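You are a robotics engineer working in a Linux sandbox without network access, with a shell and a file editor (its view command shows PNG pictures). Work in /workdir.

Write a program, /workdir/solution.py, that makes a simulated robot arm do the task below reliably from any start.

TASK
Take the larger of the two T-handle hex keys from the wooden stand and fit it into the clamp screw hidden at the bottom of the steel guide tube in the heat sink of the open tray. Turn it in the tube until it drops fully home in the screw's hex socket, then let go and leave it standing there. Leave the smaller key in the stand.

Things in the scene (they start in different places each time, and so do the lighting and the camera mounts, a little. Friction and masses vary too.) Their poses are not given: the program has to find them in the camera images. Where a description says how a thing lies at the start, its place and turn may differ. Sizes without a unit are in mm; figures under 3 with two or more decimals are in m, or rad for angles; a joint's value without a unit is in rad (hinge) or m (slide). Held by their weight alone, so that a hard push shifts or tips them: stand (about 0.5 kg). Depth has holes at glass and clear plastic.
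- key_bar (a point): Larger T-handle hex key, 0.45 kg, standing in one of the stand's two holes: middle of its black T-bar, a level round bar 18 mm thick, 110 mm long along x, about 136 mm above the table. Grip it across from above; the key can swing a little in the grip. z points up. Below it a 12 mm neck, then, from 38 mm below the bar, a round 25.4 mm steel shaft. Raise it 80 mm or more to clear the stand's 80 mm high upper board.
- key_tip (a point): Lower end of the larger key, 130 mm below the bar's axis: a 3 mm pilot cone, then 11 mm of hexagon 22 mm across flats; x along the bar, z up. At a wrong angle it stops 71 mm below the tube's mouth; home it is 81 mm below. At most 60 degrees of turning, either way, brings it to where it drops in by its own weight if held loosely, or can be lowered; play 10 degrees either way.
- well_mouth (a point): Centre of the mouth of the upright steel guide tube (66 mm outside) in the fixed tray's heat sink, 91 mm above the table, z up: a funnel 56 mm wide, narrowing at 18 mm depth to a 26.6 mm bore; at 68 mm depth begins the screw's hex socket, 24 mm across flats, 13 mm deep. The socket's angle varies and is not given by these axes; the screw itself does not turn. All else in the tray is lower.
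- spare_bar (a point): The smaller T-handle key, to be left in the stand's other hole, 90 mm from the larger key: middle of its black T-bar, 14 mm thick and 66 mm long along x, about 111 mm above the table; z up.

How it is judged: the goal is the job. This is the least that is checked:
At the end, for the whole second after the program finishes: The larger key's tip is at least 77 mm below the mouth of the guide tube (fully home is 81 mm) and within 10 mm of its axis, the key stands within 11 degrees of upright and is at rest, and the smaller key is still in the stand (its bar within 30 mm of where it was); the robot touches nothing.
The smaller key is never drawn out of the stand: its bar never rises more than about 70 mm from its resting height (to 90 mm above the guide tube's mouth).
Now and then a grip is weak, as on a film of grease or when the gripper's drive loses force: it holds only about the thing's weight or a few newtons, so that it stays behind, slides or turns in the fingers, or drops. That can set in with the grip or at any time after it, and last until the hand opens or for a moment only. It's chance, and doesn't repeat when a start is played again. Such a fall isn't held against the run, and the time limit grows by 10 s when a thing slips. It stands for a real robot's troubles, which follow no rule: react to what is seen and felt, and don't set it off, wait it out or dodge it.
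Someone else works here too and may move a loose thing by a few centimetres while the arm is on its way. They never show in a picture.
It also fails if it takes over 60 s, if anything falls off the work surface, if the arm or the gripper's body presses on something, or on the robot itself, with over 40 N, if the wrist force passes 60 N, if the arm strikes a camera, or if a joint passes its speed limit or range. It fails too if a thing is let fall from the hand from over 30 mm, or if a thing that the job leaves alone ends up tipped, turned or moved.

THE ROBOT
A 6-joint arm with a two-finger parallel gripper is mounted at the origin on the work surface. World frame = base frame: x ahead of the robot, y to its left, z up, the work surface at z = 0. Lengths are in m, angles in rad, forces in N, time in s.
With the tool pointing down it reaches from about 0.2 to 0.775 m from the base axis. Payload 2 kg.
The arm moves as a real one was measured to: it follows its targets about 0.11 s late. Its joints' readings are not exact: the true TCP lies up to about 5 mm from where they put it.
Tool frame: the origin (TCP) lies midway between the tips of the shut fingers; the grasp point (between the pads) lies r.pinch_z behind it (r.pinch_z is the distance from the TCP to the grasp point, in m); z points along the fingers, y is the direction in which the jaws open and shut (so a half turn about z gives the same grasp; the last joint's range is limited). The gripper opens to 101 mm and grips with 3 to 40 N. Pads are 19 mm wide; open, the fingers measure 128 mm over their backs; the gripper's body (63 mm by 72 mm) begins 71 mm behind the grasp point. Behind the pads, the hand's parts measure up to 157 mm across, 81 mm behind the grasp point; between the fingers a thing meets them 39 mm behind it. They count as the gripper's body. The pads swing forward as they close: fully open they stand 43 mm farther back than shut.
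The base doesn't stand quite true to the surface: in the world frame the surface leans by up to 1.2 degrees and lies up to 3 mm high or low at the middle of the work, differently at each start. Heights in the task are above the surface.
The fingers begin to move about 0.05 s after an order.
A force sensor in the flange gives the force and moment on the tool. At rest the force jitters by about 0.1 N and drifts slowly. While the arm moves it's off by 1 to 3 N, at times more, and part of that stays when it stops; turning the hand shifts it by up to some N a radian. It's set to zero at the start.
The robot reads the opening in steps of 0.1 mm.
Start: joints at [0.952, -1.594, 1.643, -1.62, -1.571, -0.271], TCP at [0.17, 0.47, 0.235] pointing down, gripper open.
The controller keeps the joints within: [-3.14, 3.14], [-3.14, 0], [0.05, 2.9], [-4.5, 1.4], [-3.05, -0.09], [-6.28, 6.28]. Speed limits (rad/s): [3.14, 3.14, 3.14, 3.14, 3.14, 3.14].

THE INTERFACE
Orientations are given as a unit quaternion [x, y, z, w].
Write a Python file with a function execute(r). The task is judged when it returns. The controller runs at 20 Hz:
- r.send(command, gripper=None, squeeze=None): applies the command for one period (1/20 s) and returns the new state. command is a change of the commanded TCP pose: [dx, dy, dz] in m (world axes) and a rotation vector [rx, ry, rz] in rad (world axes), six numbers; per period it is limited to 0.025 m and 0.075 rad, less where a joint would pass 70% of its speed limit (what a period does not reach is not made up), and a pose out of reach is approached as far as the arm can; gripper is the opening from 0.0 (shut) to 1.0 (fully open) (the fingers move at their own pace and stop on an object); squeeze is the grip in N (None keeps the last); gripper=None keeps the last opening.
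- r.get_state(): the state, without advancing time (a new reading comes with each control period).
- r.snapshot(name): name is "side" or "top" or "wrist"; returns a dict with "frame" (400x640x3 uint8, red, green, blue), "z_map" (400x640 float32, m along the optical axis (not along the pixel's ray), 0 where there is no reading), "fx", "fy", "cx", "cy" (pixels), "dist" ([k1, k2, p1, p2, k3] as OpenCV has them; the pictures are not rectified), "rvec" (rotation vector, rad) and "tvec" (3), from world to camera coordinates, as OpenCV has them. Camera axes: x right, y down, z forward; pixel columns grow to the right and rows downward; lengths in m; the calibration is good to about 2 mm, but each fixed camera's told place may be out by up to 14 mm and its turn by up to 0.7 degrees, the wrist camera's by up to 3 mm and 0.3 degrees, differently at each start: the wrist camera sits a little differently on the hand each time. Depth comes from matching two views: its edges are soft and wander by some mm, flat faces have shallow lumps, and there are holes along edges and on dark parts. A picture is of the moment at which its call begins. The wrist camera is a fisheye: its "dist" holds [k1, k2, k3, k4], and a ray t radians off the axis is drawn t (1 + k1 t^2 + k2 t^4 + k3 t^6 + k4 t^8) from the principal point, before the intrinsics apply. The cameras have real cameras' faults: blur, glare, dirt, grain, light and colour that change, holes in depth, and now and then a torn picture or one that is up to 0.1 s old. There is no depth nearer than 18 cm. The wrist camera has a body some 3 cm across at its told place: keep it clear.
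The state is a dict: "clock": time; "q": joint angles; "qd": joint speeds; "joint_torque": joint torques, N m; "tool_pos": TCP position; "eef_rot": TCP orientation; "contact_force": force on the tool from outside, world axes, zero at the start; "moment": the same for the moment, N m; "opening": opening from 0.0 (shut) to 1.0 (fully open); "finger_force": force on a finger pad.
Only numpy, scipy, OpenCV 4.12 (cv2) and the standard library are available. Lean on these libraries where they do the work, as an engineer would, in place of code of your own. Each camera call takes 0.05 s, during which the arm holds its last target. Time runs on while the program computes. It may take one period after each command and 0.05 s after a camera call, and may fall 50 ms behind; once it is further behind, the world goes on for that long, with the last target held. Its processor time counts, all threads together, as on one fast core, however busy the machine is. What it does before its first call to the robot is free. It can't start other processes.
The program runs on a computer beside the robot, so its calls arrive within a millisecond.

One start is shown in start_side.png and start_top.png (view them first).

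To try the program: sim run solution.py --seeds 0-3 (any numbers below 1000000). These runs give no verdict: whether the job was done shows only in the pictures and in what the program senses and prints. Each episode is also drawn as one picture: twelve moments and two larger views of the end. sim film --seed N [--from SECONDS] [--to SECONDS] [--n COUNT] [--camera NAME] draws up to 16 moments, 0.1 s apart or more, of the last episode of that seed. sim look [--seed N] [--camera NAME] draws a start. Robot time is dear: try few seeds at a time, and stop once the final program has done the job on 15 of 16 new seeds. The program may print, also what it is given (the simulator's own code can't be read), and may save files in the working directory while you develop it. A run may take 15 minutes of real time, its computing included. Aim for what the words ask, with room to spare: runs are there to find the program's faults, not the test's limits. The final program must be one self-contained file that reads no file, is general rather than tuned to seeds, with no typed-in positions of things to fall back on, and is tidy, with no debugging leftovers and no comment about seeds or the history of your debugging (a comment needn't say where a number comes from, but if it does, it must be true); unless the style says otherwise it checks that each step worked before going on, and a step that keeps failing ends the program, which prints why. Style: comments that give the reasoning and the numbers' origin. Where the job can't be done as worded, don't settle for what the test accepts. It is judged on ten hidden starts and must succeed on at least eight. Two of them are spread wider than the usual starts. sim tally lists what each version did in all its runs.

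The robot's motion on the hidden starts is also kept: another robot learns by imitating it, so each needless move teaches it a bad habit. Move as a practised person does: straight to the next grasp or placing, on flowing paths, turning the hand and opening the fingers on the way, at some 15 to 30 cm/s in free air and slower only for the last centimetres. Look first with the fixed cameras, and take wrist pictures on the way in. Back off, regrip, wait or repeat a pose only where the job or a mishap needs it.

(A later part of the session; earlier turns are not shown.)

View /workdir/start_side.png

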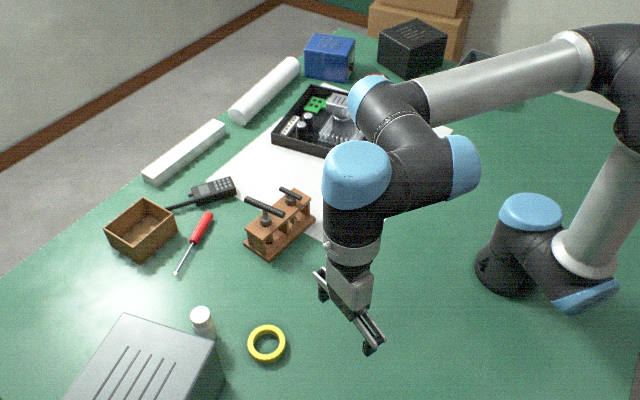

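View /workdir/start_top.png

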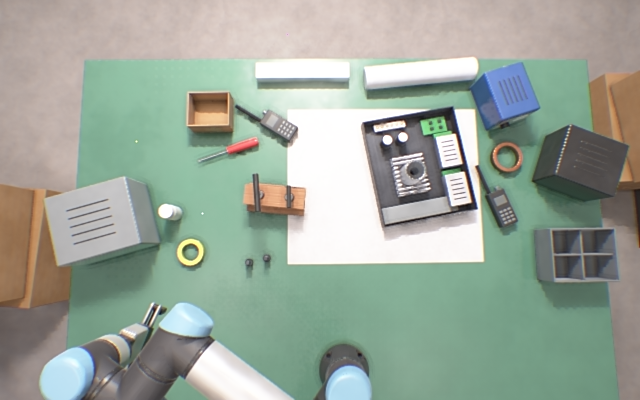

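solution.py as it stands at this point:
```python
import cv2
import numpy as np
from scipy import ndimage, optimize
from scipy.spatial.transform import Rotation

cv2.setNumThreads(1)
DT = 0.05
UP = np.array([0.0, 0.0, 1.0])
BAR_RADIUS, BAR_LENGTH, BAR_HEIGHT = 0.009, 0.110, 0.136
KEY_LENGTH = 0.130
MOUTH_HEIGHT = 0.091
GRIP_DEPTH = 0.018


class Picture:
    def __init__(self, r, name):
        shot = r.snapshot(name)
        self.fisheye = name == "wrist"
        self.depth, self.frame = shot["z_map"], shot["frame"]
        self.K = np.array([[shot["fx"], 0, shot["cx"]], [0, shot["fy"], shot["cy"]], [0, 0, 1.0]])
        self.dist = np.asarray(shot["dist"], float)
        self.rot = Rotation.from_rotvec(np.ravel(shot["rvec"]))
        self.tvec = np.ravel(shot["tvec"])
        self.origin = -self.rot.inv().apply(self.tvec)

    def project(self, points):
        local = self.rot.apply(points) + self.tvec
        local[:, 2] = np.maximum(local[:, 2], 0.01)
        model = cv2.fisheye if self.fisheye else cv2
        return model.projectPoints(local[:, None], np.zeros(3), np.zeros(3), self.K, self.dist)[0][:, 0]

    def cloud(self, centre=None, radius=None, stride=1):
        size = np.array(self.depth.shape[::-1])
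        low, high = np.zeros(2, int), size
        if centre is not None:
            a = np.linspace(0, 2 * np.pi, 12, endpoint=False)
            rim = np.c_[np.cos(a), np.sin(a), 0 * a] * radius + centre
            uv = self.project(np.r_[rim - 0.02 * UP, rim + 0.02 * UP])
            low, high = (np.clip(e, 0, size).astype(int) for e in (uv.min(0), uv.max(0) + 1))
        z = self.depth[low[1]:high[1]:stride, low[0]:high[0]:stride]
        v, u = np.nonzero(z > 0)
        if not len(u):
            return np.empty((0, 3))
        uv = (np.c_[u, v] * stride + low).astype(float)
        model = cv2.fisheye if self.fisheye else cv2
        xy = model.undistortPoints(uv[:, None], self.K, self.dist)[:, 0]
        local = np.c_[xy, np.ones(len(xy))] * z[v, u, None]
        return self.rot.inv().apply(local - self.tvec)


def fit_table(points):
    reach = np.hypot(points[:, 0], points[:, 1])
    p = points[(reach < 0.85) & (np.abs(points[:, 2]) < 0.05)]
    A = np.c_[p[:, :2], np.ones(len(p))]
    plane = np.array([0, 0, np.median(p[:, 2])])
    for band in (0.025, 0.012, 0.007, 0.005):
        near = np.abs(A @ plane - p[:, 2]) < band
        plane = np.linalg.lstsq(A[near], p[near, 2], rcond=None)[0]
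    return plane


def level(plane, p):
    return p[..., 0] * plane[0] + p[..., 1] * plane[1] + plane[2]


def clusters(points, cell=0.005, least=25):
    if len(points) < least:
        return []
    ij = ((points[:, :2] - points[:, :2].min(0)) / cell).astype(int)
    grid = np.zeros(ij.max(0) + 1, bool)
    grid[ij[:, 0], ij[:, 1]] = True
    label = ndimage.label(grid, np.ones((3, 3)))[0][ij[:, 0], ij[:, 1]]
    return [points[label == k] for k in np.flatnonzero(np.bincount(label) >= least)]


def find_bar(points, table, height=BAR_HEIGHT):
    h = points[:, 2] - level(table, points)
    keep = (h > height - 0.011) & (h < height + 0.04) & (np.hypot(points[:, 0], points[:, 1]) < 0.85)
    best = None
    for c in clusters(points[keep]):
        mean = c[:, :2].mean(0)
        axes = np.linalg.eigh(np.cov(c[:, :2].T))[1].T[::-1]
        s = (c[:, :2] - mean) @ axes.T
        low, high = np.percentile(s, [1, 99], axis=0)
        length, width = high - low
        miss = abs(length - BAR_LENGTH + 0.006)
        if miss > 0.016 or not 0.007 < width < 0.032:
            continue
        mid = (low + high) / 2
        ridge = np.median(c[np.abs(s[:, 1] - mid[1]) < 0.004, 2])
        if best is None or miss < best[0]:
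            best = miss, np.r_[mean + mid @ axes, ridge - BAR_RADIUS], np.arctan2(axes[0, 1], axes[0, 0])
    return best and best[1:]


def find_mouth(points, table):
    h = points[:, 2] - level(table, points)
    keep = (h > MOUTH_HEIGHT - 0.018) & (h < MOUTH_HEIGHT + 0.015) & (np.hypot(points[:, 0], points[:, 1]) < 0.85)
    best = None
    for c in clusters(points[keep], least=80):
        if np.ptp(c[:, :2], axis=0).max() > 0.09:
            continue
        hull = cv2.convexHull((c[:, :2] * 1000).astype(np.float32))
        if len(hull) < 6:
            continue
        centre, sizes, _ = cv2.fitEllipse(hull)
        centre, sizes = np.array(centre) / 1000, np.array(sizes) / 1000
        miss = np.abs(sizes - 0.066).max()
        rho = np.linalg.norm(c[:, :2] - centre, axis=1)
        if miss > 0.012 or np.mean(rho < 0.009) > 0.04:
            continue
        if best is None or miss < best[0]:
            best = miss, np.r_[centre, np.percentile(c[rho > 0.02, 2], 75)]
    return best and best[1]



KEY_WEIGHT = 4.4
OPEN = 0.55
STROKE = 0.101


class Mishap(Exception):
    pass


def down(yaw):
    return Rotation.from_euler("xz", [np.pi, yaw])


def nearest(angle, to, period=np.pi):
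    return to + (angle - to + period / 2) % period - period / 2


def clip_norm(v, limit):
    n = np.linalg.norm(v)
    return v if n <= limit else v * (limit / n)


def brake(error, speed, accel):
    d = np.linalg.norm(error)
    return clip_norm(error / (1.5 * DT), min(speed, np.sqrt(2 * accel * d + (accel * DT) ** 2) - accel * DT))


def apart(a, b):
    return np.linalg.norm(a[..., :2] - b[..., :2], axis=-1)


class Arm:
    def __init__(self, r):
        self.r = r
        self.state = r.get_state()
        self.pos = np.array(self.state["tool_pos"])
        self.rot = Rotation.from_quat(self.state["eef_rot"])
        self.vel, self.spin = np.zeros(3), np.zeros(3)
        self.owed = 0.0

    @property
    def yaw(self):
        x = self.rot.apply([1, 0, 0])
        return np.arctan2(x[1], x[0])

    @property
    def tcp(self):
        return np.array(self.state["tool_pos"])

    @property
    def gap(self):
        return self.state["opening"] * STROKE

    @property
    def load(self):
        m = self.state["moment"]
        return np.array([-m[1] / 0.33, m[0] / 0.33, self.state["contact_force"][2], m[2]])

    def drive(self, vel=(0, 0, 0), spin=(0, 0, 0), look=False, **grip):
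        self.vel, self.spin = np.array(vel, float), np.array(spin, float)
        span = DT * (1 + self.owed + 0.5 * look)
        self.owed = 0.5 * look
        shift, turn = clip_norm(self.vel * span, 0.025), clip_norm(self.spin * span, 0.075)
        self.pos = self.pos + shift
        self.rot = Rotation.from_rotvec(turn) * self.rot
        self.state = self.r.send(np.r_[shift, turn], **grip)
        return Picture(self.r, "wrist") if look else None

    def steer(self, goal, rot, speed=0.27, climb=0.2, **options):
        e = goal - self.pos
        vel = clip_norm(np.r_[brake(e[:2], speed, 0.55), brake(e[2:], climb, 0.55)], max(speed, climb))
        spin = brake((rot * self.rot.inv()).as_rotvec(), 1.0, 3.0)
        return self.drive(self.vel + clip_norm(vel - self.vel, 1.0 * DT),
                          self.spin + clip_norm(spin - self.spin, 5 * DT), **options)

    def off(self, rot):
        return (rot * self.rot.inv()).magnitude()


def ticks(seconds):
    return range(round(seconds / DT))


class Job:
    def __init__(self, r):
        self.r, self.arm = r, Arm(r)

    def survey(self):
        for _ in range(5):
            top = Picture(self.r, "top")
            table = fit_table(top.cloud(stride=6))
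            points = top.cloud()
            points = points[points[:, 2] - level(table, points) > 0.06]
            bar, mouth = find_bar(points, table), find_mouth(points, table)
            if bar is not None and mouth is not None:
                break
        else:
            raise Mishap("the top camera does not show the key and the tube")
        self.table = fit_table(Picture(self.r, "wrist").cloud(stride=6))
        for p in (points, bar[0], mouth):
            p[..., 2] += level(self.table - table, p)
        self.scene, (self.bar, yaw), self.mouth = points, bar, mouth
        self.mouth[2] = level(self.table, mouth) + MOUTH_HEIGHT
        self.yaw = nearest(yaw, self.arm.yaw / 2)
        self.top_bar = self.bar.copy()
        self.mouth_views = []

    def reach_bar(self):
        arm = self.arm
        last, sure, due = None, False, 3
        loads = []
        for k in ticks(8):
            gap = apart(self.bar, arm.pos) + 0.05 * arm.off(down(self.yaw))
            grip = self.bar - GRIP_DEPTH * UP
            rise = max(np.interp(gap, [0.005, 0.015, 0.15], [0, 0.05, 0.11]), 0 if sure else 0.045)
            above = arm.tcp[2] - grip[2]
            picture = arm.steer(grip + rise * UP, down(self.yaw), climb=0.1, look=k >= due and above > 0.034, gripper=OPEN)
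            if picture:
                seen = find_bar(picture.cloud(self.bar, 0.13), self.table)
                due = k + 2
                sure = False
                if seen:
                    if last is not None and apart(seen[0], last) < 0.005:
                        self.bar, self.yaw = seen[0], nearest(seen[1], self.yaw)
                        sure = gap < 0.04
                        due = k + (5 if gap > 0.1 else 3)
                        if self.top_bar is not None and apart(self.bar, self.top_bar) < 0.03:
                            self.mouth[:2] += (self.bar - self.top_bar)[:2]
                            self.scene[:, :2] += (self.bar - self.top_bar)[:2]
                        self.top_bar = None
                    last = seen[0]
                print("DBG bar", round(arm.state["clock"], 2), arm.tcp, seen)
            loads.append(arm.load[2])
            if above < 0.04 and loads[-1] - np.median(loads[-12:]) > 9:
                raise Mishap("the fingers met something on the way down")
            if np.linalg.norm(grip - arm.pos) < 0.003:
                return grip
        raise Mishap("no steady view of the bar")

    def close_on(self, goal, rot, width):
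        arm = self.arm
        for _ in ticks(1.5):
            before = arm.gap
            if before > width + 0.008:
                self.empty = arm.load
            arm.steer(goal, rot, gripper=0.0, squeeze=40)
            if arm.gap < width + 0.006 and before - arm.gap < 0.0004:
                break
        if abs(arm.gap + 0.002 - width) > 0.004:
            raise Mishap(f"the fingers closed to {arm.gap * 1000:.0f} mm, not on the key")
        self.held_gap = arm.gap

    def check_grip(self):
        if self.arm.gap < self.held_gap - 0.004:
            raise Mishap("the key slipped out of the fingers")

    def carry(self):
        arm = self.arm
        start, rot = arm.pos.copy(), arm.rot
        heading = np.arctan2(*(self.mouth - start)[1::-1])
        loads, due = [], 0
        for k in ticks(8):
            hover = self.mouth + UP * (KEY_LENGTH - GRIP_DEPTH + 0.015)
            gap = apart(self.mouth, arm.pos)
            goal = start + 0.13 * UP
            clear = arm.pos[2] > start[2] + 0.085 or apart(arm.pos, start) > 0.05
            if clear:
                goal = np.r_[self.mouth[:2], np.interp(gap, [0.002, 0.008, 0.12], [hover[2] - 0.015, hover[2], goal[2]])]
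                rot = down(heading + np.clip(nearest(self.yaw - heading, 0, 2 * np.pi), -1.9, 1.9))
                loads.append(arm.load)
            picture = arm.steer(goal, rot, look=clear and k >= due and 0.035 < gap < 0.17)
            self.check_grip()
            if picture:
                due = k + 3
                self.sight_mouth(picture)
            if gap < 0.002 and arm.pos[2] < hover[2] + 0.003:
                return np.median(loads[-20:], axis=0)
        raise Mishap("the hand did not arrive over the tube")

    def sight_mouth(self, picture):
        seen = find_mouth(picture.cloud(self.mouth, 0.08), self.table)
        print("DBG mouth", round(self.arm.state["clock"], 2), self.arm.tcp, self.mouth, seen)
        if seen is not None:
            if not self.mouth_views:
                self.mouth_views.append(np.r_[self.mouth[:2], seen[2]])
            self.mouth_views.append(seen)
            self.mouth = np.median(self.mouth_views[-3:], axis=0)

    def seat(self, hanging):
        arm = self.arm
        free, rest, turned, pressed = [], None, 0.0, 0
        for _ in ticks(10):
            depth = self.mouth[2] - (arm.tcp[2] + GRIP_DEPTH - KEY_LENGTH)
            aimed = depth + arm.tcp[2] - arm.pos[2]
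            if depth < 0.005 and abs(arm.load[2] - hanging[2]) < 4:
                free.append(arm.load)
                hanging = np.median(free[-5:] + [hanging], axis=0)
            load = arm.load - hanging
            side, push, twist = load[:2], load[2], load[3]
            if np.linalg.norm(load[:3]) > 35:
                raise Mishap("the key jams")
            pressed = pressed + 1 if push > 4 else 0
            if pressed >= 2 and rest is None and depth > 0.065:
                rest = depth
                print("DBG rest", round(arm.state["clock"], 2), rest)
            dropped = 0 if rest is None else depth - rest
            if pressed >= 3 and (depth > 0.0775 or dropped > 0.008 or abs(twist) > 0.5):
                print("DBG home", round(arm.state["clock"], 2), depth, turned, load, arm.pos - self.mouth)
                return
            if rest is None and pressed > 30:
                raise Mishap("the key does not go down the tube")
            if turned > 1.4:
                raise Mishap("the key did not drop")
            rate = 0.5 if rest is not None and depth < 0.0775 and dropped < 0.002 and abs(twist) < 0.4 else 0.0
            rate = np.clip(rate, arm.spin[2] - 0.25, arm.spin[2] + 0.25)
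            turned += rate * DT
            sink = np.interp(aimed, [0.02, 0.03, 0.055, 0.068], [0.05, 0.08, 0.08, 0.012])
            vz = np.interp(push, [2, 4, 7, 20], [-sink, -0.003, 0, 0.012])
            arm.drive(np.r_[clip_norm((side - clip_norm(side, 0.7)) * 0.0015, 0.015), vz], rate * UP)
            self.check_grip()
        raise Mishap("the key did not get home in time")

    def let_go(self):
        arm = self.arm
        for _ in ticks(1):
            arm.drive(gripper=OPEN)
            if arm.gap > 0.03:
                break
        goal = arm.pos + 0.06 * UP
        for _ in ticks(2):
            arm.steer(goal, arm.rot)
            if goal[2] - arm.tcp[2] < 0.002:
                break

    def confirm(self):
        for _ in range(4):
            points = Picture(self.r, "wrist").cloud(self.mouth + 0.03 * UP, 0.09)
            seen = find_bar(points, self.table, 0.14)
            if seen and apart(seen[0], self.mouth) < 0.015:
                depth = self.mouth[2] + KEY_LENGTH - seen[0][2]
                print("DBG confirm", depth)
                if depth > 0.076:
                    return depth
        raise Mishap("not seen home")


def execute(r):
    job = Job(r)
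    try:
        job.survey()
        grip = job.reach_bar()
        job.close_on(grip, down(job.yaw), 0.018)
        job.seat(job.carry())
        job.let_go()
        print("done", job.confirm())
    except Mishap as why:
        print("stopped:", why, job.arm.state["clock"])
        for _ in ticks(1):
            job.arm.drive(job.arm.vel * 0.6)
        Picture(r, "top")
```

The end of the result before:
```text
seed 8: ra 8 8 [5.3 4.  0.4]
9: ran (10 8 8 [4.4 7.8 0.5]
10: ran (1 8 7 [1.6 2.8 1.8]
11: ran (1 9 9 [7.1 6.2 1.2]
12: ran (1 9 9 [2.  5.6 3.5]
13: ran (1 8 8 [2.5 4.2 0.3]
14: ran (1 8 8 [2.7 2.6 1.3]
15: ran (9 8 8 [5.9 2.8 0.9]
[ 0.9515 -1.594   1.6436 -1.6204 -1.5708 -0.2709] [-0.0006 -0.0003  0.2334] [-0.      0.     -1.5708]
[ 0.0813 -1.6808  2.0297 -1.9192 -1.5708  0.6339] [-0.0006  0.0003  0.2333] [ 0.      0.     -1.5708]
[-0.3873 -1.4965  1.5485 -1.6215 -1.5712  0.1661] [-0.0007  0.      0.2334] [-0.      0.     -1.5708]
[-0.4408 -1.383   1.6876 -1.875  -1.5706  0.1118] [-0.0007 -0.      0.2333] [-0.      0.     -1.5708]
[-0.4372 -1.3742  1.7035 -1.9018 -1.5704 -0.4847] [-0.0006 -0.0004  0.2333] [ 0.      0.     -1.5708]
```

```bash
cd /workdir; cp solution.py v2.py; cat > solution.py <<'E'
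"""Move the larger T-handle key from its stand into the screw under the guide tube.

The top camera finds the key and the tube roughly; wrist pictures taken on the
way refine them. The hand grips the bar from above, carries the key over, lowers
it by feel, turns it until it sinks, lets go and checks its depth by eye. After
a mishap the key is looked for afresh and the job resumes from where it is.

Units are m, rad, N and s.
"""
from itertools import product

import cv2
import numpy as np
from scipy import ndimage
from scipy.optimize import least_squares
from scipy.spatial.transform import Rotation, Slerp

cv2.setNumThreads(1)  # All threads' time counts, so more of them gain nothing.

DT = 0.05
UP = np.array([0.0, 0.0, 1.0])

# Sizes given in the task.
BAR_RADIUS, BAR_LENGTH, BAR_HEIGHT = 0.009, 0.110, 0.136
NECK_RADIUS, SHAFT_RADIUS, SHAFT_START = 0.006, 0.0127, 0.038
KEY_LENGTH, KEY_WEIGHT = 0.130, 4.4
BOARD_HEIGHT, MOUTH_HEIGHT = 0.080, 0.091
TUBE_WIDTH, FUNNEL_RADIUS = 0.066, 0.028
STOP_DEPTH, HOME_DEPTH = 0.071, 0.081
STROKE, SQUEEZE = 0.101, 40.0

# Measured: the flange (and its force sensor) lies this far behind the TCP.
FLANGE = 0.233
# The bar is held 5 mm deeper than the grasp point, 15 mm behind the TCP, so
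# that an error in height still leaves it well within the pads.
GRIP_DEPTH = 0.020
TIP_BELOW_TCP = KEY_LENGTH - GRIP_DEPTH
# 55 mm: 18 mm to spare on each side of the bar, yet well short of the other key.
OPEN = 0.55
# Between the wrong-angle stop and home, and beyond the 77 mm that are asked for.
DEEP_ENOUGH = 0.0775
ATTEMPTS = 6


class Mishap(Exception):
    """A step did not do what it should."""


# ---------------------------------------------------------------- helpers

def ticks(seconds):
    return range(round(seconds / DT))


def apart(a, b):
    """Distance seen from above."""
    return np.linalg.norm(a[..., :2] - b[..., :2], axis=-1)


def unit(v):
    return v / np.linalg.norm(v)


def clip_norm(v, limit):
    size = np.linalg.norm(v)
    return v if size <= limit else v * (limit / size)


def nearest(angle, to, period=np.pi):
    """The angle plus the whole number of periods that brings it nearest to `to`."""
    return to + (angle - to + period / 2) % period - period / 2


def down(yaw):
    """The tool pointing down, its x axis (the camera's side) at this heading."""
    return Rotation.from_euler("xz", [np.pi, yaw])


def brake(error, speed, accel):
    """The fastest velocity along `error` that can still stop at its end."""
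    stoppable = np.sqrt(2 * accel * np.linalg.norm(error) + (accel * DT) ** 2) - accel * DT
    return clip_norm(error / (1.5 * DT), np.clip(stoppable, 0, speed))


# ---------------------------------------------------------------- seeing

class Picture:
    """One depth picture. Colour is not used: light varies, and heights do not."""

    def __init__(self, r, name):
        shot = r.snapshot(name)
        self.lens = cv2.fisheye if name == "wrist" else cv2
        self.depth = shot["z_map"]
        self.matrix = np.array([[shot["fx"], 0, shot["cx"]], [0, shot["fy"], shot["cy"]], [0, 0, 1.0]])
        self.dist = np.asarray(shot["dist"], float)
        self.rot = Rotation.from_rotvec(np.ravel(shot["rvec"]))
        self.tvec = np.ravel(shot["tvec"])

    def window(self, centre, radius):
        """Pixel bounds of a level disc, 40 mm thick, around `centre`."""
        a = np.linspace(0, 2 * np.pi, 12, endpoint=False)
        rim = np.c_[np.cos(a), np.sin(a), 0 * a] * radius + centre
        local = self.rot.apply(np.r_[rim - 0.02 * UP, rim + 0.02 * UP]) + self.tvec
        local[:, 2] = np.maximum(local[:, 2], 0.01)
        uv = self.lens.projectPoints(local[:, None], np.zeros(3), np.zeros(3), self.matrix, self.dist)[0][:, 0]
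        return np.clip([uv.min(0), uv.max(0) + 1], 0, self.depth.shape[::-1]).astype(int)

    def cloud(self, centre=None, radius=None, stride=1):
        """World points; only those around `centre`, if given, to fit in a period."""
        low, high = ((0, 0), self.depth.shape[::-1]) if centre is None else self.window(centre, radius)
        z = self.depth[low[1]:high[1]:stride, low[0]:high[0]:stride]
        v, u = np.nonzero(z > 0)
        if not len(u):
            return np.empty((0, 3))
        uv = (np.c_[u, v] * stride + low).astype(float)
        xy = self.lens.undistortPoints(uv[:, None], self.matrix, self.dist)[:, 0]
        points = self.rot.inv().apply(np.c_[xy, np.ones(len(xy))] * z[v, u, None] - self.tvec)
        return points[apart(points, np.zeros(3)) < 0.88]  # The arm's reach and 10 cm.


class Relief:
    """Greatest height above the table in each cell of a grid around the base."""
    CELL, HALF = 0.003, 300

    def __init__(self, points, table):
        self.grid = np.zeros((2 * self.HALF, 2 * self.HALF), np.float32)
        np.maximum.at(self.grid, self.index(points), height(points, table).astype(np.float32))
        self.grid = cv2.morphologyEx(self.grid, cv2.MORPH_CLOSE, np.ones((3, 3)))  # Cells between pixels.

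    def index(self, points):
        cells = np.round(points[:, :2] / self.CELL).astype(int) + self.HALF
        return tuple(np.clip(cells, 0, 2 * self.HALF - 1).T)

    def at(self, points):
        return self.grid[self.index(points)]


def level(points, plane):
    return points[..., 0] * plane[0] + points[..., 1] * plane[1] + plane[2]


def height(points, table):
    return points[..., 2] - level(points, table)


def fit_table(points):
    """The surface z = a x + b y + c; ever narrower bands shed what stands on it."""
    points = points[np.abs(points[:, 2]) < 0.05]
    if len(points) < 200:
        raise Mishap("the table is not in the picture")
    plane = np.array([0, 0, np.median(points[:, 2])])
    for band in (0.025, 0.012, 0.007, 0.005):
        p = points[np.abs(height(points, plane)) < band]
        plane = np.linalg.lstsq(np.c_[p[:, :2], np.ones(len(p))], p[:, 2], rcond=None)[0]
    return plane


def clusters(points, least, cell=0.005):
    """Groups of at least `least` points that touch when seen from above."""
    if len(points) < least:
        return []
    cells = ((points[:, :2] - points[:, :2].min(0)) / cell).astype(int)
    grid = np.zeros(cells.max(0) + 1, bool)
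    grid[tuple(cells.T)] = True
    label = ndimage.label(grid, np.ones((3, 3)))[0][tuple(cells.T)]
    return [points[label == k] for k in np.flatnonzero(np.bincount(label) >= least)]


def find_bar(points, table):
    """Middle and heading of the upright larger key's bar, or None."""
    # The slice starts above the smaller bar's top (118 mm) and takes in the
    # larger bar whether it is in the stand or in the tube (top at most 159 mm).
    h = height(points, table)
    found = []
    for c in clusters(points[(h > 0.125) & (h < 0.175)], least=25):
        mean = c[:, :2].mean(0)
        axes = np.linalg.eigh(np.cov(c[:, :2].T))[1].T[::-1]
        local = (c[:, :2] - mean) @ axes.T
        low, high = np.percentile(local, [1, 99], axis=0)
        (length, width), middle = high - low, (low + high) / 2
        miss = abs(length - (BAR_LENGTH - 0.006))  # Soft edges make it read about 6 mm short.
        ridge = c[np.abs(local[:, 1] - middle[1]) < 0.004, 2]
        if miss < 0.014 and 0.007 < width < 0.032 and len(ridge):
            centre = np.r_[mean + middle @ axes, np.median(ridge) - BAR_RADIUS]
            found.append((miss, centre, np.arctan2(axes[0, 1], axes[0, 0])))
    return min(found, key=lambda f: f[0])[1:] if found else None


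def find_mouth(points, table):
    """Centre of the tube's mouth, or None: a hollow ring of the right size and height."""
    h = height(points, table) - MOUTH_HEIGHT
    found = []
    for c in clusters(points[(h > -0.018) & (h < 0.015)], least=80):
        hull = cv2.convexHull((c[:, :2] * 1000).astype(np.float32))
        if len(hull) < 6 or np.ptp(c[:, :2], axis=0).max() > 0.09:
            continue
        centre, widths = np.array(cv2.fitEllipse(hull)[:2]) / 1000
        miss = np.abs(widths - TUBE_WIDTH).max()
        radius = apart(c, centre)
        funnel = c[(radius > 0.017) & (radius < 0.030)]
        if miss < 0.012 and np.mean(radius < 0.009) < 0.04 and len(funnel) > 30:
            found.append((miss, centre, funnel))
    if not found:
        return None
    # The outline smears away from the camera; the funnel's own slope does so less.
    _, centre, funnel = min(found, key=lambda f: f[0])
    return least_squares(lambda m: m[2] + np.minimum(apart(funnel, m) - FUNNEL_RADIUS, 0) - funnel[:, 2],
                         np.r_[centre, np.percentile(funnel[:, 2], 75)],
                         loss="soft_l1", f_scale=0.002, max_nfev=10).x


def key_distance(points, bar, rot):
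    """Signed distance to a key whose x runs along the bar and z from bar to tip."""
    x, y, z = rot.inv().apply(points - bar).T

    def rod(radial, along, radius, start, end):
        out = np.array([radial - radius, np.maximum(start - along, along - end)])
        return np.linalg.norm(np.maximum(out, 0), axis=0) + np.minimum(out.max(0), 0)

    return np.min([rod(np.hypot(y, z), x, BAR_RADIUS, -BAR_LENGTH / 2, BAR_LENGTH / 2),
                   rod(np.hypot(x, y), z, NECK_RADIUS, 0, SHAFT_START),
                   rod(np.hypot(x, y), z, SHAFT_RADIUS, SHAFT_START, KEY_LENGTH - 0.003)], axis=0)


def fit_key(points, bar, rot):
    """Refine a key's pose. Returns the share of its length seen there, and the pose."""
    for band in (0.02, 0.008, 0.005):
        near = points[np.abs(key_distance(points, bar, rot)) < band]
        if len(near) < 40:
            return 0.0, bar, rot
        near = near[::len(near) // 400 + 1]
        step = least_squares(lambda s: key_distance(near, bar + s[:3], Rotation.from_rotvec(s[3:]) * rot),
                             np.zeros(6), x_scale=[0.01] * 3 + [0.15] * 3,
                             loss="cauchy", f_scale=band / 3, max_nfev=15).x
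        bar, rot = bar + step[:3], Rotation.from_rotvec(step[3:]) * rot
    x, _, z = rot.inv().apply(points - bar)[np.abs(key_distance(points, bar, rot)) < 0.003].T
    counts = np.r_[np.histogram(x[z < BAR_RADIUS], 10, (-BAR_LENGTH / 2, BAR_LENGTH / 2))[0],
                   np.histogram(z, 10, (SHAFT_START, KEY_LENGTH - 0.003))[0]]
    return np.minimum(counts / max(0.5 * counts.mean(), 5), 1).mean(), bar, rot


def find_fallen_key(points, table):
    """Pose of a key at any slant among points that were not there before, or None."""
    if len(points) < 60:
        return None
    relief = Relief(points, table)
    cells = np.array(relief.index(points))
    low, high = np.maximum(cells.min(1) - 20, 0), cells.max(1) + 20
    mask = (relief.grid[low[0]:high[0], low[1]:high[1]] > 0).astype(np.float32)
    # Slide the key's outline over the mask at every 15 degrees, anchored at the
    # shaft's start, then fit the best matches in three dimensions.
    i, j = np.mgrid[-35:36, -35:36] * Relief.CELL
    matches = []
    for heading in np.arange(24) * np.pi / 12:
        along = np.array([np.cos(heading), np.sin(heading), 0])
        s, t = i * along[0] + j * along[1] + SHAFT_START, np.abs(j * along[0] - i * along[1])
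        outline = ((np.abs(s) < BAR_RADIUS) & (t < BAR_LENGTH / 2)
                   | (s > 0) & (s < KEY_LENGTH) & (t < SHAFT_RADIUS)).astype(np.float32)
        margin = cv2.dilate(outline, np.ones((9, 9))) - outline  # Marks down broad blobs.
        score = cv2.filter2D(mask, -1, outline - 0.5 * margin, borderType=cv2.BORDER_CONSTANT)
        at = (np.unravel_index(score.argmax(), score.shape) + low - Relief.HALF) * Relief.CELL
        matches.append((score.max(), np.r_[at, 0] - SHAFT_START * along, along))
    fits = []
    for _, bar, along in sorted(matches, key=lambda m: -m[0])[:6]:
        shaft = bar + 0.08 * along
        for p in (bar, shaft):
            p[2] = np.median(points[np.argsort(apart(points, p))[:20], 2]) - BAR_RADIUS
        z, x = unit(shaft - bar), np.cross(UP, along)
        fits.append(fit_key(points[apart(points, shaft) < 0.13], bar,
                            Rotation.from_matrix(np.c_[x, np.cross(z, x), z])))
    share, bar, rot = max(fits, key=lambda f: f[0])
    print("DBG fallen", [round(f[0], 2) for f in fits], bar, rot.apply(UP), rot.apply([1, 0, 0]))
    return (bar, rot) if share > 0.75 else None


# ---------------------------------------------------------------- moving

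def reachable(tcp, rot):
    """Whether the arm takes this pose easily, neither stretched, folded nor singular.

    The link lengths are a UR5e's; they reproduce this arm's TCP from its joints.
    """
    axis = rot.apply(UP)
    wrist = tcp - (FLANGE + 0.0996) * axis
    if np.hypot(*wrist[:2]) < 0.25:
        return False
    pan = np.arctan2(wrist[1], wrist[0]) - np.arcsin(0.1333 / np.hypot(*wrist[:2]))
    side = np.array([-np.sin(pan), np.cos(pan), 0])
    if abs(axis @ side) > 0.83 or axis[2] > -0.3:
        return False
    span = wrist - 0.0997 * unit(np.cross(axis, side)) - 0.1333 * side - 0.1625 * UP
    return 0.28 < np.linalg.norm(span) < 0.79


def hand_outline():
    """Points on the part-open fingers, their links, the body and the camera (tool frame)."""
    boxes = [([-0.010, 0, 0.010], [-0.034, -0.023, 0.023, 0.034], [-0.035, -0.02, -0.005]),
             ([-0.016, 0.016], np.linspace(-0.06, 0.06, 13), [-0.11, -0.09, -0.07, -0.055]),
             ([-0.036, 0, 0.036], np.linspace(-0.04, 0.04, 7), np.linspace(-0.23, -0.086, 10)),
             ([0.065, 0.085, 0.105], [-0.03, -0.01, 0.01], [-0.194, -0.174, -0.154])]
    return np.array([p for box in boxes for p in product(*box)])


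class Arm:
    """Keeps the commanded pose and velocity, so that one move flows into the next."""

    def __init__(self, r):
        self.r = r
        self.state = r.get_state()
        self.pos, self.rot = self.tcp, Rotation.from_quat(self.state["eef_rot"])
        self.vel, self.spin = np.zeros(3), np.zeros(3)
        self.owed = 0.0

    @property
    def tcp(self):
        return np.array(self.state["tool_pos"], float)

    @property
    def yaw(self):
        """Heading of the tool's x axis, from the jaws' axis, which stays level."""
        jaws = self.rot.apply([0, 1, 0])
        return np.arctan2(jaws[0], -jaws[1])

    @property
    def gap(self):
        return self.state["opening"] * STROKE

    @property
    def load(self):
        """Sideways force (x, y), upward force and twist on a key hanging below the TCP.

        The sensor's sideways force shifts by some 8 N per radian of turning. The
        moment hardly does, so that force is taken from the moment and its lever.
        """
        push = self.state["contact_force"][2]
        m = self.state["moment"] - np.cross(self.rot.apply(FLANGE * UP), push * UP)
        lever = FLANGE + 0.1
        return np.array([-m[1] / lever, m[0] / lever, push, m[2]])

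    def off(self, rot):
        return (rot * self.rot.inv()).magnitude()

    def drive(self, vel=(0, 0, 0), spin=(0, 0, 0), look=False, **grip):
        """One period at this velocity; with `look`, returns a wrist picture too.

        The target stands still for the period a picture takes. Half of that travel
        is sent before it and half after, and the arm's lag smooths over the rest.
        """
        self.vel, self.spin = np.array(vel, float), np.array(spin, float)
        span = DT * (1 + self.owed + 0.5 * look)
        self.owed = 0.5 * look
        shift, turn = clip_norm(self.vel * span, 0.025), clip_norm(self.spin * span, 0.075)
        self.pos = self.pos + shift
        self.rot = Rotation.from_rotvec(turn) * self.rot
        self.state = self.r.send(np.r_[shift, turn], **grip)
        return Picture(self.r, "wrist") if look else None

    def steer(self, goal, rot, speed=0.27, climb=0.2, **options):
        """One period towards a pose, with height and level travel paced separately."""
        error = goal - self.pos
        vel = clip_norm(np.r_[brake(error[:2], speed, 0.55), brake(error[2:], climb, 0.55)], max(speed, climb))
        spin = brake((rot * self.rot.inv()).as_rotvec(), 1.0, 3.0)
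        return self.drive(self.vel + clip_norm(vel - self.vel, 1.0 * DT),
                          self.spin + clip_norm(spin - self.spin, 5.0 * DT), **options)

    def travel(self, goal, rot, floor, watch=lambda: None, **grip):
        """Go to a pose, crossing and turning no lower than `floor`."""
        for _ in ticks(8):
            left = apart(goal, self.pos) + 0.1 * self.off(rot)
            if left > 0.03 and self.pos[2] < floor - 0.03:
                self.steer(np.r_[self.pos[:2], max(goal[2], floor)], self.rot, **grip)
            else:
                self.steer(np.r_[goal[:2], max(goal[2], floor) if left > 0.03 else goal[2]], rot, **grip)
            watch()
            if left + abs(goal[2] - self.tcp[2]) < 0.002:
                return
        raise Mishap("the arm did not arrive")

    def slide(self, goal, speed, within=0.001, **grip):
        """Move in a straight line; stop and return False on meeting something."""
        before = np.array(self.state["contact_force"])
        while np.linalg.norm(goal - self.pos) > within:
            way = goal - self.pos
            if (before - self.state["contact_force"]) @ unit(way) > 12:
                self.halt()
                return False
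            self.drive(self.vel + clip_norm(brake(way, speed, 0.3) - self.vel, 1.0 * DT), **grip)
        return True

    def halt(self):
        """Draw the target back to where the arm is, so that it stops pressing."""
        self.drive((self.tcp - self.pos) / DT)
        self.vel = np.zeros(3)


# ---------------------------------------------------------------- the job

class Job:
    def __init__(self, r):
        self.r, self.arm = r, Arm(r)
        self.place = "unseen"  # Later: "stand", "hand", "tube", "fallen" or "lost".
        self.table = self.mouth = self.bar = self.yaw = None
        self.scene = None      # What the top camera saw at the start, less the bar.
        self.top_bar = None    # Where it saw the bar, until the wrist camera has too.
        self.fallen = None     # Pose of a fallen key, and the points around it.
        self.empty = None      # The load read just before the fingers closed.
        self.held_gap = None

    def survey(self):
        """Find the key and the tube with the top camera."""
        for _ in range(4):
            points = Picture(self.r, "top").cloud()
            table = fit_table(points[::23])
            points = points[height(points, table) > 0.008]
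            bar, mouth = find_bar(points, table), find_mouth(points, table)
            if bar is not None and mouth is not None:
                break
        else:
            raise Mishap("the top camera does not show both the key and the tube")
        # The wrist camera is the better calibrated, so heights go by its table.
        self.table = fit_table(Picture(self.r, "wrist").cloud(stride=6))
        self.bar, self.mouth = bar[0], mouth
        self.bar[2] = level(self.bar, self.table) + BAR_HEIGHT
        self.mouth[2] = level(mouth, self.table) + MOUTH_HEIGHT
        points[:, 2] += level(points, self.table - table)
        on_bar = (apart(points, self.bar) < 0.06) & (height(points, self.table) > BOARD_HEIGHT + 0.01)
        self.scene, self.top_bar = points[~on_bar], self.bar.copy()
        # Of the two grips half a turn apart, take the one that is a short turn
        # away and keeps the camera on the far side of the hand from the base.
        self.yaw = nearest(bar[1], self.arm.yaw / 2)
        self.place = "stand"

    def correct_top_view(self):
        """The bar, seen by both cameras, gives the top camera's error (up to about 30 mm)."""
        if self.top_bar is not None and apart(self.bar, self.top_bar) < 0.03:
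            error = (self.bar - self.top_bar)[:2]
            self.mouth[:2] += error
            self.scene[:, :2] += error
        self.top_bar = None

    def grip_bar(self):
        """Swoop onto the upright key's bar, watching it in case it is moved, and grip it."""
        arm = self.arm
        last, sure, due, blind, pushes = None, False, 3, 0, []
        for tick in ticks(8):
            grip = self.bar - GRIP_DEPTH * UP
            left = apart(grip, arm.pos) + 0.05 * arm.off(down(self.yaw))
            # The fingertips stay above the bar until a near view confirms it. Less
            # than 45 mm above the grip, the fingers hide its far end from the camera.
            rise = max(np.interp(left, [0.005, 0.015, 0.15], [0, 0.055, 0.11]), 0 if sure else 0.05)
            above = arm.tcp[2] - grip[2]
            picture = arm.steer(grip + rise * UP, down(self.yaw), climb=0.12,
                                look=tick >= due and above > 0.045, gripper=OPEN)
            if picture:
                seen = find_bar(picture.cloud(self.bar, 0.14), self.table)
                print("DBG bar", round(arm.state["clock"], 2), arm.tcp, seen)
                due, blind = tick + 2, 0 if seen else blind + 1
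                # One stale or torn picture looks like a move, so a sighting counts
                # only if it agrees with the estimate or with the sighting before.
                if seen and last is not None and min(apart(seen[0], last), apart(seen[0], self.bar)) < 0.005:
                    self.bar, self.yaw = seen[0], nearest(seen[1], self.yaw)
                    self.correct_top_view()
                    sure = apart(self.bar, arm.pos) < 0.03
                    due = tick + (5 if left > 0.1 else 3)
                elif seen:
                    sure = False
                last = seen[0] if seen else last
                if blind > 10 and left < 0.03:
                    raise Mishap("the bar is no longer in sight")
            pushes.append(arm.load[2])
            if above < 0.05 and pushes[-1] - np.median(pushes[-12:]) > 10:
                arm.halt()
                raise Mishap("the fingers met something on the way down")
            if np.linalg.norm(grip - arm.pos) < 0.003:
                return self.close_on(grip, 2 * BAR_RADIUS)
        raise Mishap("no two pictures agree on where the bar is")

    def close_on(self, goal, width):
        """Shut the fingers while the arm settles; they must stop at this width."""
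        arm = self.arm
        loads = [arm.load]
        for _ in ticks(1.5):
            before = arm.gap
            if before > width + 0.01:
                loads.append(arm.load)
            elif arm.load[2] - loads[0][2] > 12:  # The pads swing forward onto what is below.
                goal = goal + 0.001 * UP
            arm.steer(goal, arm.rot, gripper=0.0, squeeze=SQUEEZE)
            if arm.gap < width + 0.006 and before - arm.gap < 0.0004:
                break
        if abs(arm.gap + 0.002 - width) > 0.004:  # A firm grip reads 2 mm under size.
            raise Mishap(f"the fingers shut to {arm.gap * 1000:.0f} mm, so not on the key")
        self.empty, self.held_gap = np.median(loads, axis=0), arm.gap

    def check_grip(self):
        if self.arm.gap < self.held_gap - 0.005:
            self.place = "lost"
            raise Mishap("the key slipped out of the fingers")

    def draw_out(self):
        """Lift the key straight up until its tip is clear of the stand's board."""
        arm = self.arm
        start = arm.pos.copy()
        while arm.pos[2] < start[2] + BOARD_HEIGHT + 0.008:
            arm.steer(start + 0.135 * UP, arm.rot)
            self.check_grip()
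            if arm.load[2] - self.empty[2] < -20:
                arm.halt()
                arm.slide(start, 0.05)
                raise Mishap("the key is caught in the stand")
        self.place = "hand"

    def carry(self):
        """Bring the tip over the mouth, sighting it on the way. Returns the hanging load."""
        arm = self.arm
        # The hand hides what is behind it, so it turns if the camera faces away
        # from the way ahead by over 115 degrees.
        heading = np.arctan2(*(self.mouth - arm.pos)[1::-1])
        rot = down(heading + np.clip(nearest(arm.yaw - heading, 0, 2 * np.pi), -2.0, 2.0))
        # The tip travels 140 mm up, 22 mm above the smaller key.
        cruise = level(arm.pos, self.table) + 0.14 + TIP_BELOW_TCP
        views, loads, due = [], [], 0
        for tick in ticks(8):
            left, entry = apart(self.mouth, arm.pos), self.mouth[2] + TIP_BELOW_TCP
            z = np.interp(left, [0.002, 0.008, 0.12], [entry, entry + 0.02, cruise])
            # Nearer than 35 mm, the bar in the hand hides the tube.
            picture = arm.steer(np.r_[self.mouth[:2], z], rot, look=tick >= due and 0.035 < left < 0.17)
            self.check_grip()
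            loads.append(arm.load)
            if picture:
                seen = find_mouth(picture.cloud(self.mouth, 0.08), self.table)
                print("DBG mouth", round(arm.state["clock"], 2), arm.tcp, self.mouth, seen)
                due = tick + (1 if seen is None else 3)
                if seen is not None:
                    # A median of three rejects a stale picture; the top view's
                    # estimate stands in until there are three.
                    views = (views or [np.r_[self.mouth[:2], seen[2]]])[-2:] + [seen]
                    self.mouth = np.median(views, axis=0)
            if left < 0.002 and arm.pos[2] < entry + 0.02:
                return np.median(loads[-20:], axis=0)
        raise Mishap("the key did not arrive over the tube")

    def feel_down(self, load, speed, turn=0.0):
        """One period of lowering: give way sideways and press with 7 N at most.

        The arm yields only about 1 mm to 10 N and is 0.11 s late, hence the low gains.
        7 N is the key's own weight and enough to outlast the sensor's drift.
        """
        if np.linalg.norm(load[:3]) > 45:
            self.arm.halt()
            raise Mishap("the key jams")
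        side = load[:2] - clip_norm(load[:2], 0.6)
        vz = np.interp(load[2], [2.5, 4, 7, 20, 35], [-speed, -0.003, 0, 0.012, 0.04])
        self.arm.drive(np.r_[clip_norm(0.002 * side, 0.015), vz], turn * UP)
        self.check_grip()

    def enter(self, hanging, overhang, depth):
        """Lower a tip that is `overhang` below the TCP to `depth` in the tube.

        Returns the hanging load, read afresh in the last of the free air.
        """
        arm = self.arm
        free = [hanging, hanging]
        for _ in ticks(4):
            aimed = self.mouth[2] + overhang - arm.pos[2]
            if aimed >= depth:
                self.place = "tube"
                return hanging
            if aimed < 0.008 and abs(arm.load[2] - hanging[2]) < 5:
                free.append(arm.load)
                hanging = np.median(free[-7:], axis=0)
            # Slower until the tip is through the funnel's throat, 18 mm down.
            self.feel_down(arm.load - hanging, np.interp(aimed, [0, 0.01, 0.025, 0.035], [0.07, 0.045, 0.045, 0.06]))
        raise Mishap("the key does not go down the tube")

    def seat(self, hanging):
        """Lower the key onto the screw, turn it until it sinks, and follow it home.

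        A key that has slid in the fingers is deeper than the hand's height says, so
        there are three signs of home: the depth, the 10 mm drop, or the socket's
        flats resisting the turn.
        """
        arm = self.arm
        rest, turned, pressed = None, 0.0, 0
        for _ in ticks(8):
            depth = self.mouth[2] + TIP_BELOW_TCP - arm.tcp[2]
            aimed = self.mouth[2] + TIP_BELOW_TCP - arm.pos[2]
            load = arm.load - hanging
            pressed = pressed + 1 if load[2] > 4 else 0
            if rest is None and pressed >= 3:
                rest = depth
                print("DBG rest", round(arm.state["clock"], 2), rest)
            dropped = 0.0 if rest is None else depth - rest
            deep = depth > DEEP_ENOUGH or dropped > 0.008
            # Turning on top of the screw takes under 0.1 N m.
            if (deep and pressed >= 3) or (turned > 0 and abs(load[3]) > 0.35) or depth > HOME_DEPTH + 0.005:
                print("DBG home", round(arm.state["clock"], 2), depth, turned, load, arm.pos - self.mouth)
                return
            if turned > np.radians(80):
                raise Mishap("the key did not drop in over a sixth of a turn")
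            # At 0.5 rad/s the 20 degrees of play last 0.7 s, time enough to sink in.
            sinking = dropped > 0.002 and pressed < 3
            turn = 0.0 if rest is None or deep or sinking else 0.5
            turn = np.clip(turn, arm.spin[2] - 0.25, arm.spin[2] + 0.25)
            turned += turn * DT
            self.feel_down(load, np.interp(aimed, [0.05, 0.06, STOP_DEPTH - 0.003], [0.045, 0.035, 0.015]), turn)
        raise Mishap("the key did not get home")

    def let_go(self):
        """Open, and draw back along the fingers until the camera has depth on the key."""
        arm = self.arm
        for _ in ticks(1):
            arm.drive(arm.vel - clip_norm(arm.vel, 1.0 * DT), gripper=OPEN)
            if arm.gap > 0.036 and not arm.vel.any():
                break
        arm.slide(arm.pos - arm.rot.apply(0.065 * UP), 0.2)

    def depth_seen(self):
        """Depth of the released key's tip, from the height of its bar."""
        for _ in range(4):
            seen = find_bar(self.arm.drive(look=True).cloud(self.mouth + 0.05 * UP, 0.09), self.table)
            if seen and apart(seen[0], self.mouth) < 0.015:
                depth = self.mouth[2] + KEY_LENGTH - seen[0][2]
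                print("DBG confirm", depth)
                if depth > DEEP_ENOUGH:
                    return depth
        return None

    # ------------------------------------------------------------ after a mishap

    def new_points(self, points):
        """The points that stand above what was there at the start."""
        before = Relief(self.scene, self.table)
        before.grid = cv2.dilate(before.grid, np.ones((3, 3)))  # The two views differ by some mm.
        h = height(points, self.table)
        return points[(h > before.at(points) + 0.008) & (h < 0.19)]

    def spot_key(self, centre):
        """Note where the key is if two wrist pictures running show it in one place."""
        last = None
        for _ in range(4):
            points = self.arm.drive(look=True).cloud(centre, 0.3)
            points = points[apart(points, centre) < 0.3]
            seen = find_bar(points, self.table)
            if seen and apart(seen[0], self.mouth) < 0.012:
                place = "tube"
            elif seen and abs(height(seen[0], self.table) - BAR_HEIGHT) < 0.008 and apart(seen[0], self.bar) < 0.1:
                place = "stand"
            else:
                place, seen = "fallen", find_fallen_key(self.new_points(points), self.table)
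            if not seen:
                return False
            if last is not None and np.linalg.norm(seen[0] - last) < 0.005:
                self.place = place
                if place == "fallen":
                    self.fallen = *seen, points
                else:
                    self.bar, self.yaw = seen[0], nearest(seen[1], self.arm.yaw)
                return True
            last = seen[0]
        return False

    def recover(self):
        """Get back to a known state: the key held clear of the tube, or seen at rest."""
        arm = self.arm
        if self.place == "hand":
            # Out and aside, from where the tube can be sighted again.
            z = self.mouth[2] + TIP_BELOW_TCP + 0.04
            aside = self.mouth + 0.12 * unit(np.cross(UP, self.mouth))
            return arm.travel(np.r_[aside[:2], z], arm.rot, z, self.check_grip)
        centre = np.r_[arm.pos[:2], level(arm.pos, self.table) + 0.05]
        if arm.pos[2] < 0.17:
            self.let_go()
        # Look from where the hand comes to a stop, then from higher up with the
        # camera over the spot, then from either side of it.
        stop = arm.pos + arm.vel * np.linalg.norm(arm.vel)
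        rot = down(arm.yaw)
        views = [np.r_[stop[:2], max(stop[2], 0.18)]]
        views += [centre + rot.apply([x, y, -0.2]) for x, y in ((-0.08, 0), (-0.14, 0.1), (-0.14, -0.1))]
        for view in views:
            if reachable(view, rot):
                arm.travel(view, rot, 0.2, gripper=OPEN)
                if self.spot_key(centre):
                    return
        raise Mishap("the key is nowhere to be seen")

    def plan_pickup(self):
        """Choose a grip on a fallen key's shaft: (TCP, tool rotation) in the key's frame.

        The hand leans over the bar, so that it leans about as far the other way
        once the key is upright. It holds the shaft's top, which leaves the rest
        free to enter the tube.
        """
        bar, key, points = self.fallen
        around = Relief(points[key_distance(points, bar, key) > 0.008], self.table)
        before, outline = Relief(self.scene, self.table), hand_outline()
        along = key.apply(UP)
        across = unit(np.cross(UP, along)) if along[2] > -0.7 else key.apply([1, 0, 0])
        options = []
        for lean, side, flip in product(np.radians([45, 55, 65]), (1, -1), (1, -1)):
            z = np.cos(lean) * along + np.sin(lean) * side * np.cross(across, along)
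            rot = Rotation.from_matrix(np.c_[np.cross(flip * across, z), flip * across, z])
            # With the TCP 8 mm past the shaft's axis the pads' corners just clear the table.
            tcp = bar + (SHAFT_START + 0.012) * along + 0.008 * z
            grip = key.inv().apply(tcp - bar), key.inv() * rot
            if not all(reachable(p, rot) for p in (tcp, tcp - 0.08 * z, np.r_[(tcp - 0.08 * z)[:2], 0.2])):
                continue
            if self.plan_upright(grip, rot) is None:
                continue
            swept = np.vstack([rot.apply(outline) + tcp - back * z for back in np.arange(9) * 0.01])
            overlap = np.maximum(around.at(swept), before.at(swept)) - height(swept, self.table)
            options.append((np.maximum(overlap - 0.003, 0).sum() * 50 + self.arm.off(rot), grip))
            print("DBG option", round(lean, 2), side, flip, options[-1][0], overlap.max())
        if not options:
            raise Mishap("the fallen key is out of reach")
        return min(options, key=lambda o: o[0])[1]

    def plan_upright(self, grip, start):
        """The pose least turned from `start` that holds the key's tip over the mouth, or None."""
        options = []
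        for yaw in np.arange(24) * np.pi / 12:
            tcp = self.mouth + (KEY_LENGTH + 0.02) * UP + down(yaw).apply(grip[0])
            rot = down(yaw) * grip[1]
            way = Slerp([0, 1], Rotation.concatenate([start, rot]))(np.linspace(0.25, 1, 4))
            if reachable(tcp - 0.08 * UP, rot) and all(reachable(tcp, step) for step in way):
                options.append(((rot * start.inv()).magnitude(), tcp, rot))
        return min(options, key=lambda o: o[0])[1:] if options else None

    def pick_up_fallen(self):
        """Grip a fallen key by its shaft."""
        arm = self.arm
        grip = self.plan_pickup()
        bar, key, _ = self.fallen
        rot = key * grip[1]
        tcp = bar + key.apply(grip[0])
        arm.travel(tcp - rot.apply(0.08 * UP), rot, 0.2, gripper=0.45)
        # A nearer look corrects the place, if it shows enough of the key.
        share, near_bar, near_key = fit_key(self.new_points(arm.drive(look=True).cloud(tcp, 0.12)), bar, key)
        print("DBG near", share, near_bar - bar, (near_key * key.inv()).as_rotvec())
        if share > 0.7:
            tcp = near_bar + near_key.apply(grip[0])
        if not arm.slide(tcp - rot.apply(0.015 * UP), 0.1, within=0.004) or not arm.slide(tcp, 0.03):
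            if np.linalg.norm(tcp - arm.pos) > 0.005:
                raise Mishap("something is in the way of the fallen key")
        self.close_on(arm.pos, 2 * SHAFT_RADIUS)
        self.place, self.shaft_grip = "hand", grip

    def stand_in_tube(self):
        """Right a key held by its shaft and leave it in the tube, to be gripped by its bar."""
        arm = self.arm
        pose = self.plan_upright(self.shaft_grip, arm.rot)
        if pose is None:
            raise Mishap("the arm cannot hold the key upright over the tube")
        arm.travel(*pose, 0.22, self.check_grip)
        # At 60 mm the fingers are just above the rim, and the key has 11 to 21 mm
        # left to slide down the bore.
        self.enter(arm.load, KEY_LENGTH - self.shaft_grip[0][2], 0.06)
        self.let_go()
        arm.travel(self.mouth + 0.11 * UP, down(arm.yaw), self.mouth[2] + 0.12)
        if not self.spot_key(self.mouth) or self.place != "tube":
            raise Mishap("the key is not standing in the tube")

    # ------------------------------------------------------------ the whole

    def run(self):
        """Do what is left of the job, from wherever the key is. Returns its final depth."""
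        if self.place == "unseen":
            self.survey()
        else:
            self.recover()
        if self.place == "fallen":
            self.pick_up_fallen()
        elif self.place == "stand":
            self.shaft_grip = None
            self.grip_bar()
            self.draw_out()
        if self.place == "hand" and self.shaft_grip:
            self.stand_in_tube()
        if self.place == "hand":
            hanging = self.enter(self.carry(), TIP_BELOW_TCP, 0.048)
        else:
            depth = self.mouth[2] + KEY_LENGTH - self.bar[2]
            if depth > DEEP_ENOUGH:
                return depth
            self.grip_bar()
            hanging = self.empty - [0, 0, KEY_WEIGHT, 0]
        self.seat(hanging)
        self.let_go()
        depth = self.depth_seen()
        if depth is None:
            raise Mishap("the released key is not seen to be home")
        return depth


def execute(r):
    job = Job(r)
    for _ in range(ATTEMPTS):
        try:
            depth = job.run()
        except Mishap as why:
            print(f"At {job.arm.state['clock']:.1f} s: {why}.")
        else:
            print(f"The key is home, its tip {depth * 1000:.0f} mm below the mouth.")
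            return
    print(f"Giving up after {ATTEMPTS} attempts.")
E
sed -i 's/^        self.held_gap = None/        self.held_gap = None   # The opening once they had.\n        self.shaft_grip = None  # How a key that fell is held; None if held by its bar./' solution.py
cat > fault.py <<'E'

def _fault(s,c,g,q):
    # development only: open the fingers once, at a chosen share of the carry
    if not hasattr(s,'n'):
        s.n=0; s.p0=None; s.frac=FRACS[int(abs(s.shots[0][2]['tvec'][0])*1e7)%len(FRACS)]; print('FAULT frac',s.frac)
    st=s.r.get_state(); j=_jobs[-1]
    if s.p0 is None and st['finger_force']>20: s.p0=st['tool_pos'].copy()
    if s.p0 is not None and s.n<4:
        if s.frac<0: go=st['tool_pos'][2]-s.p0[2]>-s.frac
        elif s.frac>1: go=apart(st['tool_pos'],j.mouth)<.01 and j.mouth[2]+.11-st['tool_pos'][2]>s.frac-1
        else: go=apart(st['tool_pos'],s.p0)/apart(j.mouth,s.p0)>s.frac
        if s.n or go:
            s.n+=1; return c,(0.22 if s.n<3 else 0.0),q
    return c,g,q
_jobs=[]; _i=Job.__init__
def _n(s,r): _i(s,r); _jobs.append(s)
Job.__init__=_n
E
(cat solution.py wrap.py fault.py; echo "FRACS=[0.3]") > devf.py; sim run devf.py --seeds 0-2 | grep -v -e "DBG bar" -e "DBG mouth"
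```

```text
seed 0: ran (25.32 s, 0.37 s of it while the program computed)
  peaks (forces smoothed over 0.04 s; joint_speed as a share of its limit): {'wrist_N': 10.03, 'joint_speed': 0.42}
  printed:
    FAULT frac 0.3
    At 4.2 s: the key slipped out of the fingers.
    DBG fallen [1.0, 0.64, 1.0, 0.8, 0.65, 0.52] [0.5139 0.0355 0.0136] [-0.0641  0.9978  0.0196] [-0.9959 -0.0652  0.062 ]
    DBG fallen [1.0, 0.65, 1.0, 0.79, 0.61, 0.7] [0.5145 0.0345 0.0136] [-0.0671  0.9976  0.0152] [-0.9953 -0.068   0.0693]
    DBG option 0.79 1 1 37.91945353839376 0.0499109035876928
    DBG option 0.79 1 -1 1.7923713983950333 0.0038055233362162474
    DBG option 0.96 1 1 2.2507373140525813 0.009419004427470568
    DBG option 0.96 1 -1 1.696317873452882 -0.0008397261485395225
    DBG option 1.13 1 1 1.5890275118520834 -0.002074360327716655
    DBG option 1.13 1 -1 5.498873062945471 0.04146009499753267
    DBG near 0.9279999999999999 [0.0003 0.0022 0.001 ] [-0.0009 -0.0028  0.0015]
    At 16.3 s: the key does not go down the tube.
    The key is home, its tip 83 mm below the mouth.
    END 23.92 log 65711
seed 1: ran (20.37 s, 0.38 s of it while the program computed)
  peaks (forces smoothed over 0.04 s; joint_speed as a share of its limit): {'wrist_N': 7.32, 'joint_speed': 0.61}
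  printed:
    FAULT frac 0.3
    At 3.1 s: the key slipped out of the fingers.
    At 7.6 s: the key slipped out of the fingers.
    DBG fallen [1.0, 1.0, 0.62, 0.56, 0.65, 0.59] [0.5348 0.0196 0.051 ] [-0.1614  0.9241 -0.3463] [-0.9841 -0.1771 -0.0141]
    DBG fallen [0.99, 0.99, 0.63, 0.54, 0.54, 0.55] [0.5347 0.0205 0.0506] [-0.1681  0.9247 -0.3415] [-0.9834 -0.1811 -0.0064]
    DBG option 0.79 1 1 27.980687326154367 0.14165611417104612
    DBG option 0.79 1 -1 28.745944166483902 0.14165611417104612
    DBG option 0.96 1 1 8.454843101846905 0.0756031682006123
    DBG option 0.96 1 -1 9.244452482166754 0.07560316820061228
    DBG option 1.13 1 1 1.1717116707761959 -0.028688655671309772
    DBG option 1.13 1 -1 1.974066339604037 -0.028688655671309772
    DBG near 0.9630797773654918 [ 0.0029 -0.0007  0.0004] [-0.0013  0.0058 -0.0099]
    The key is home, its tip 84 mm below the mouth.
    END 18.98 log 46134
seed 2: ran (16.95 s, 0.35 s of it while the program computed)
  peaks (forces smoothed over 0.04 s; joint_speed as a share of its limit): {'wrist_N': 7.07, 'joint_speed': 0.69}
  printed:
    FAULT frac 0.3
    At 4.2 s: the key slipped out of the fingers.
    DBG fallen [1.0, 1.0, 0.53, 0.61, 0.45, 0.46] [0.6469 0.0644 0.01  ] [-0.9892  0.1467  0.0047] [-0.1462 -0.9878  0.0543]
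    DBG fallen [1.0, 1.0, 0.59, 0.62, 0.45, 0.46] [0.6469 0.0639 0.0101] [-0.9894  0.145   0.0058] [-0.1445 -0.988   0.0551]
    DBG option 1.13 1 1 0.4561636641240182 -0.0017906260985204288
    DBG option 1.13 1 -1 3.0311957695609304 -0.0017906260985204288
    DBG near 0.9564102564102563 [0.0018 0.001  0.0011] [0.0049 0.0005 0.007 ]
    The key is home, its tip 87 mm below the mouth.
    END 15.55 log 41604
seed 0 drawn, picture: /workdir/pics/film_27_0.png
seed 1 drawn, picture: /workdir/pics/film_27_1.png
seed 2 drawn, picture: /workdir/pics/film_27_2.png
3 run
```

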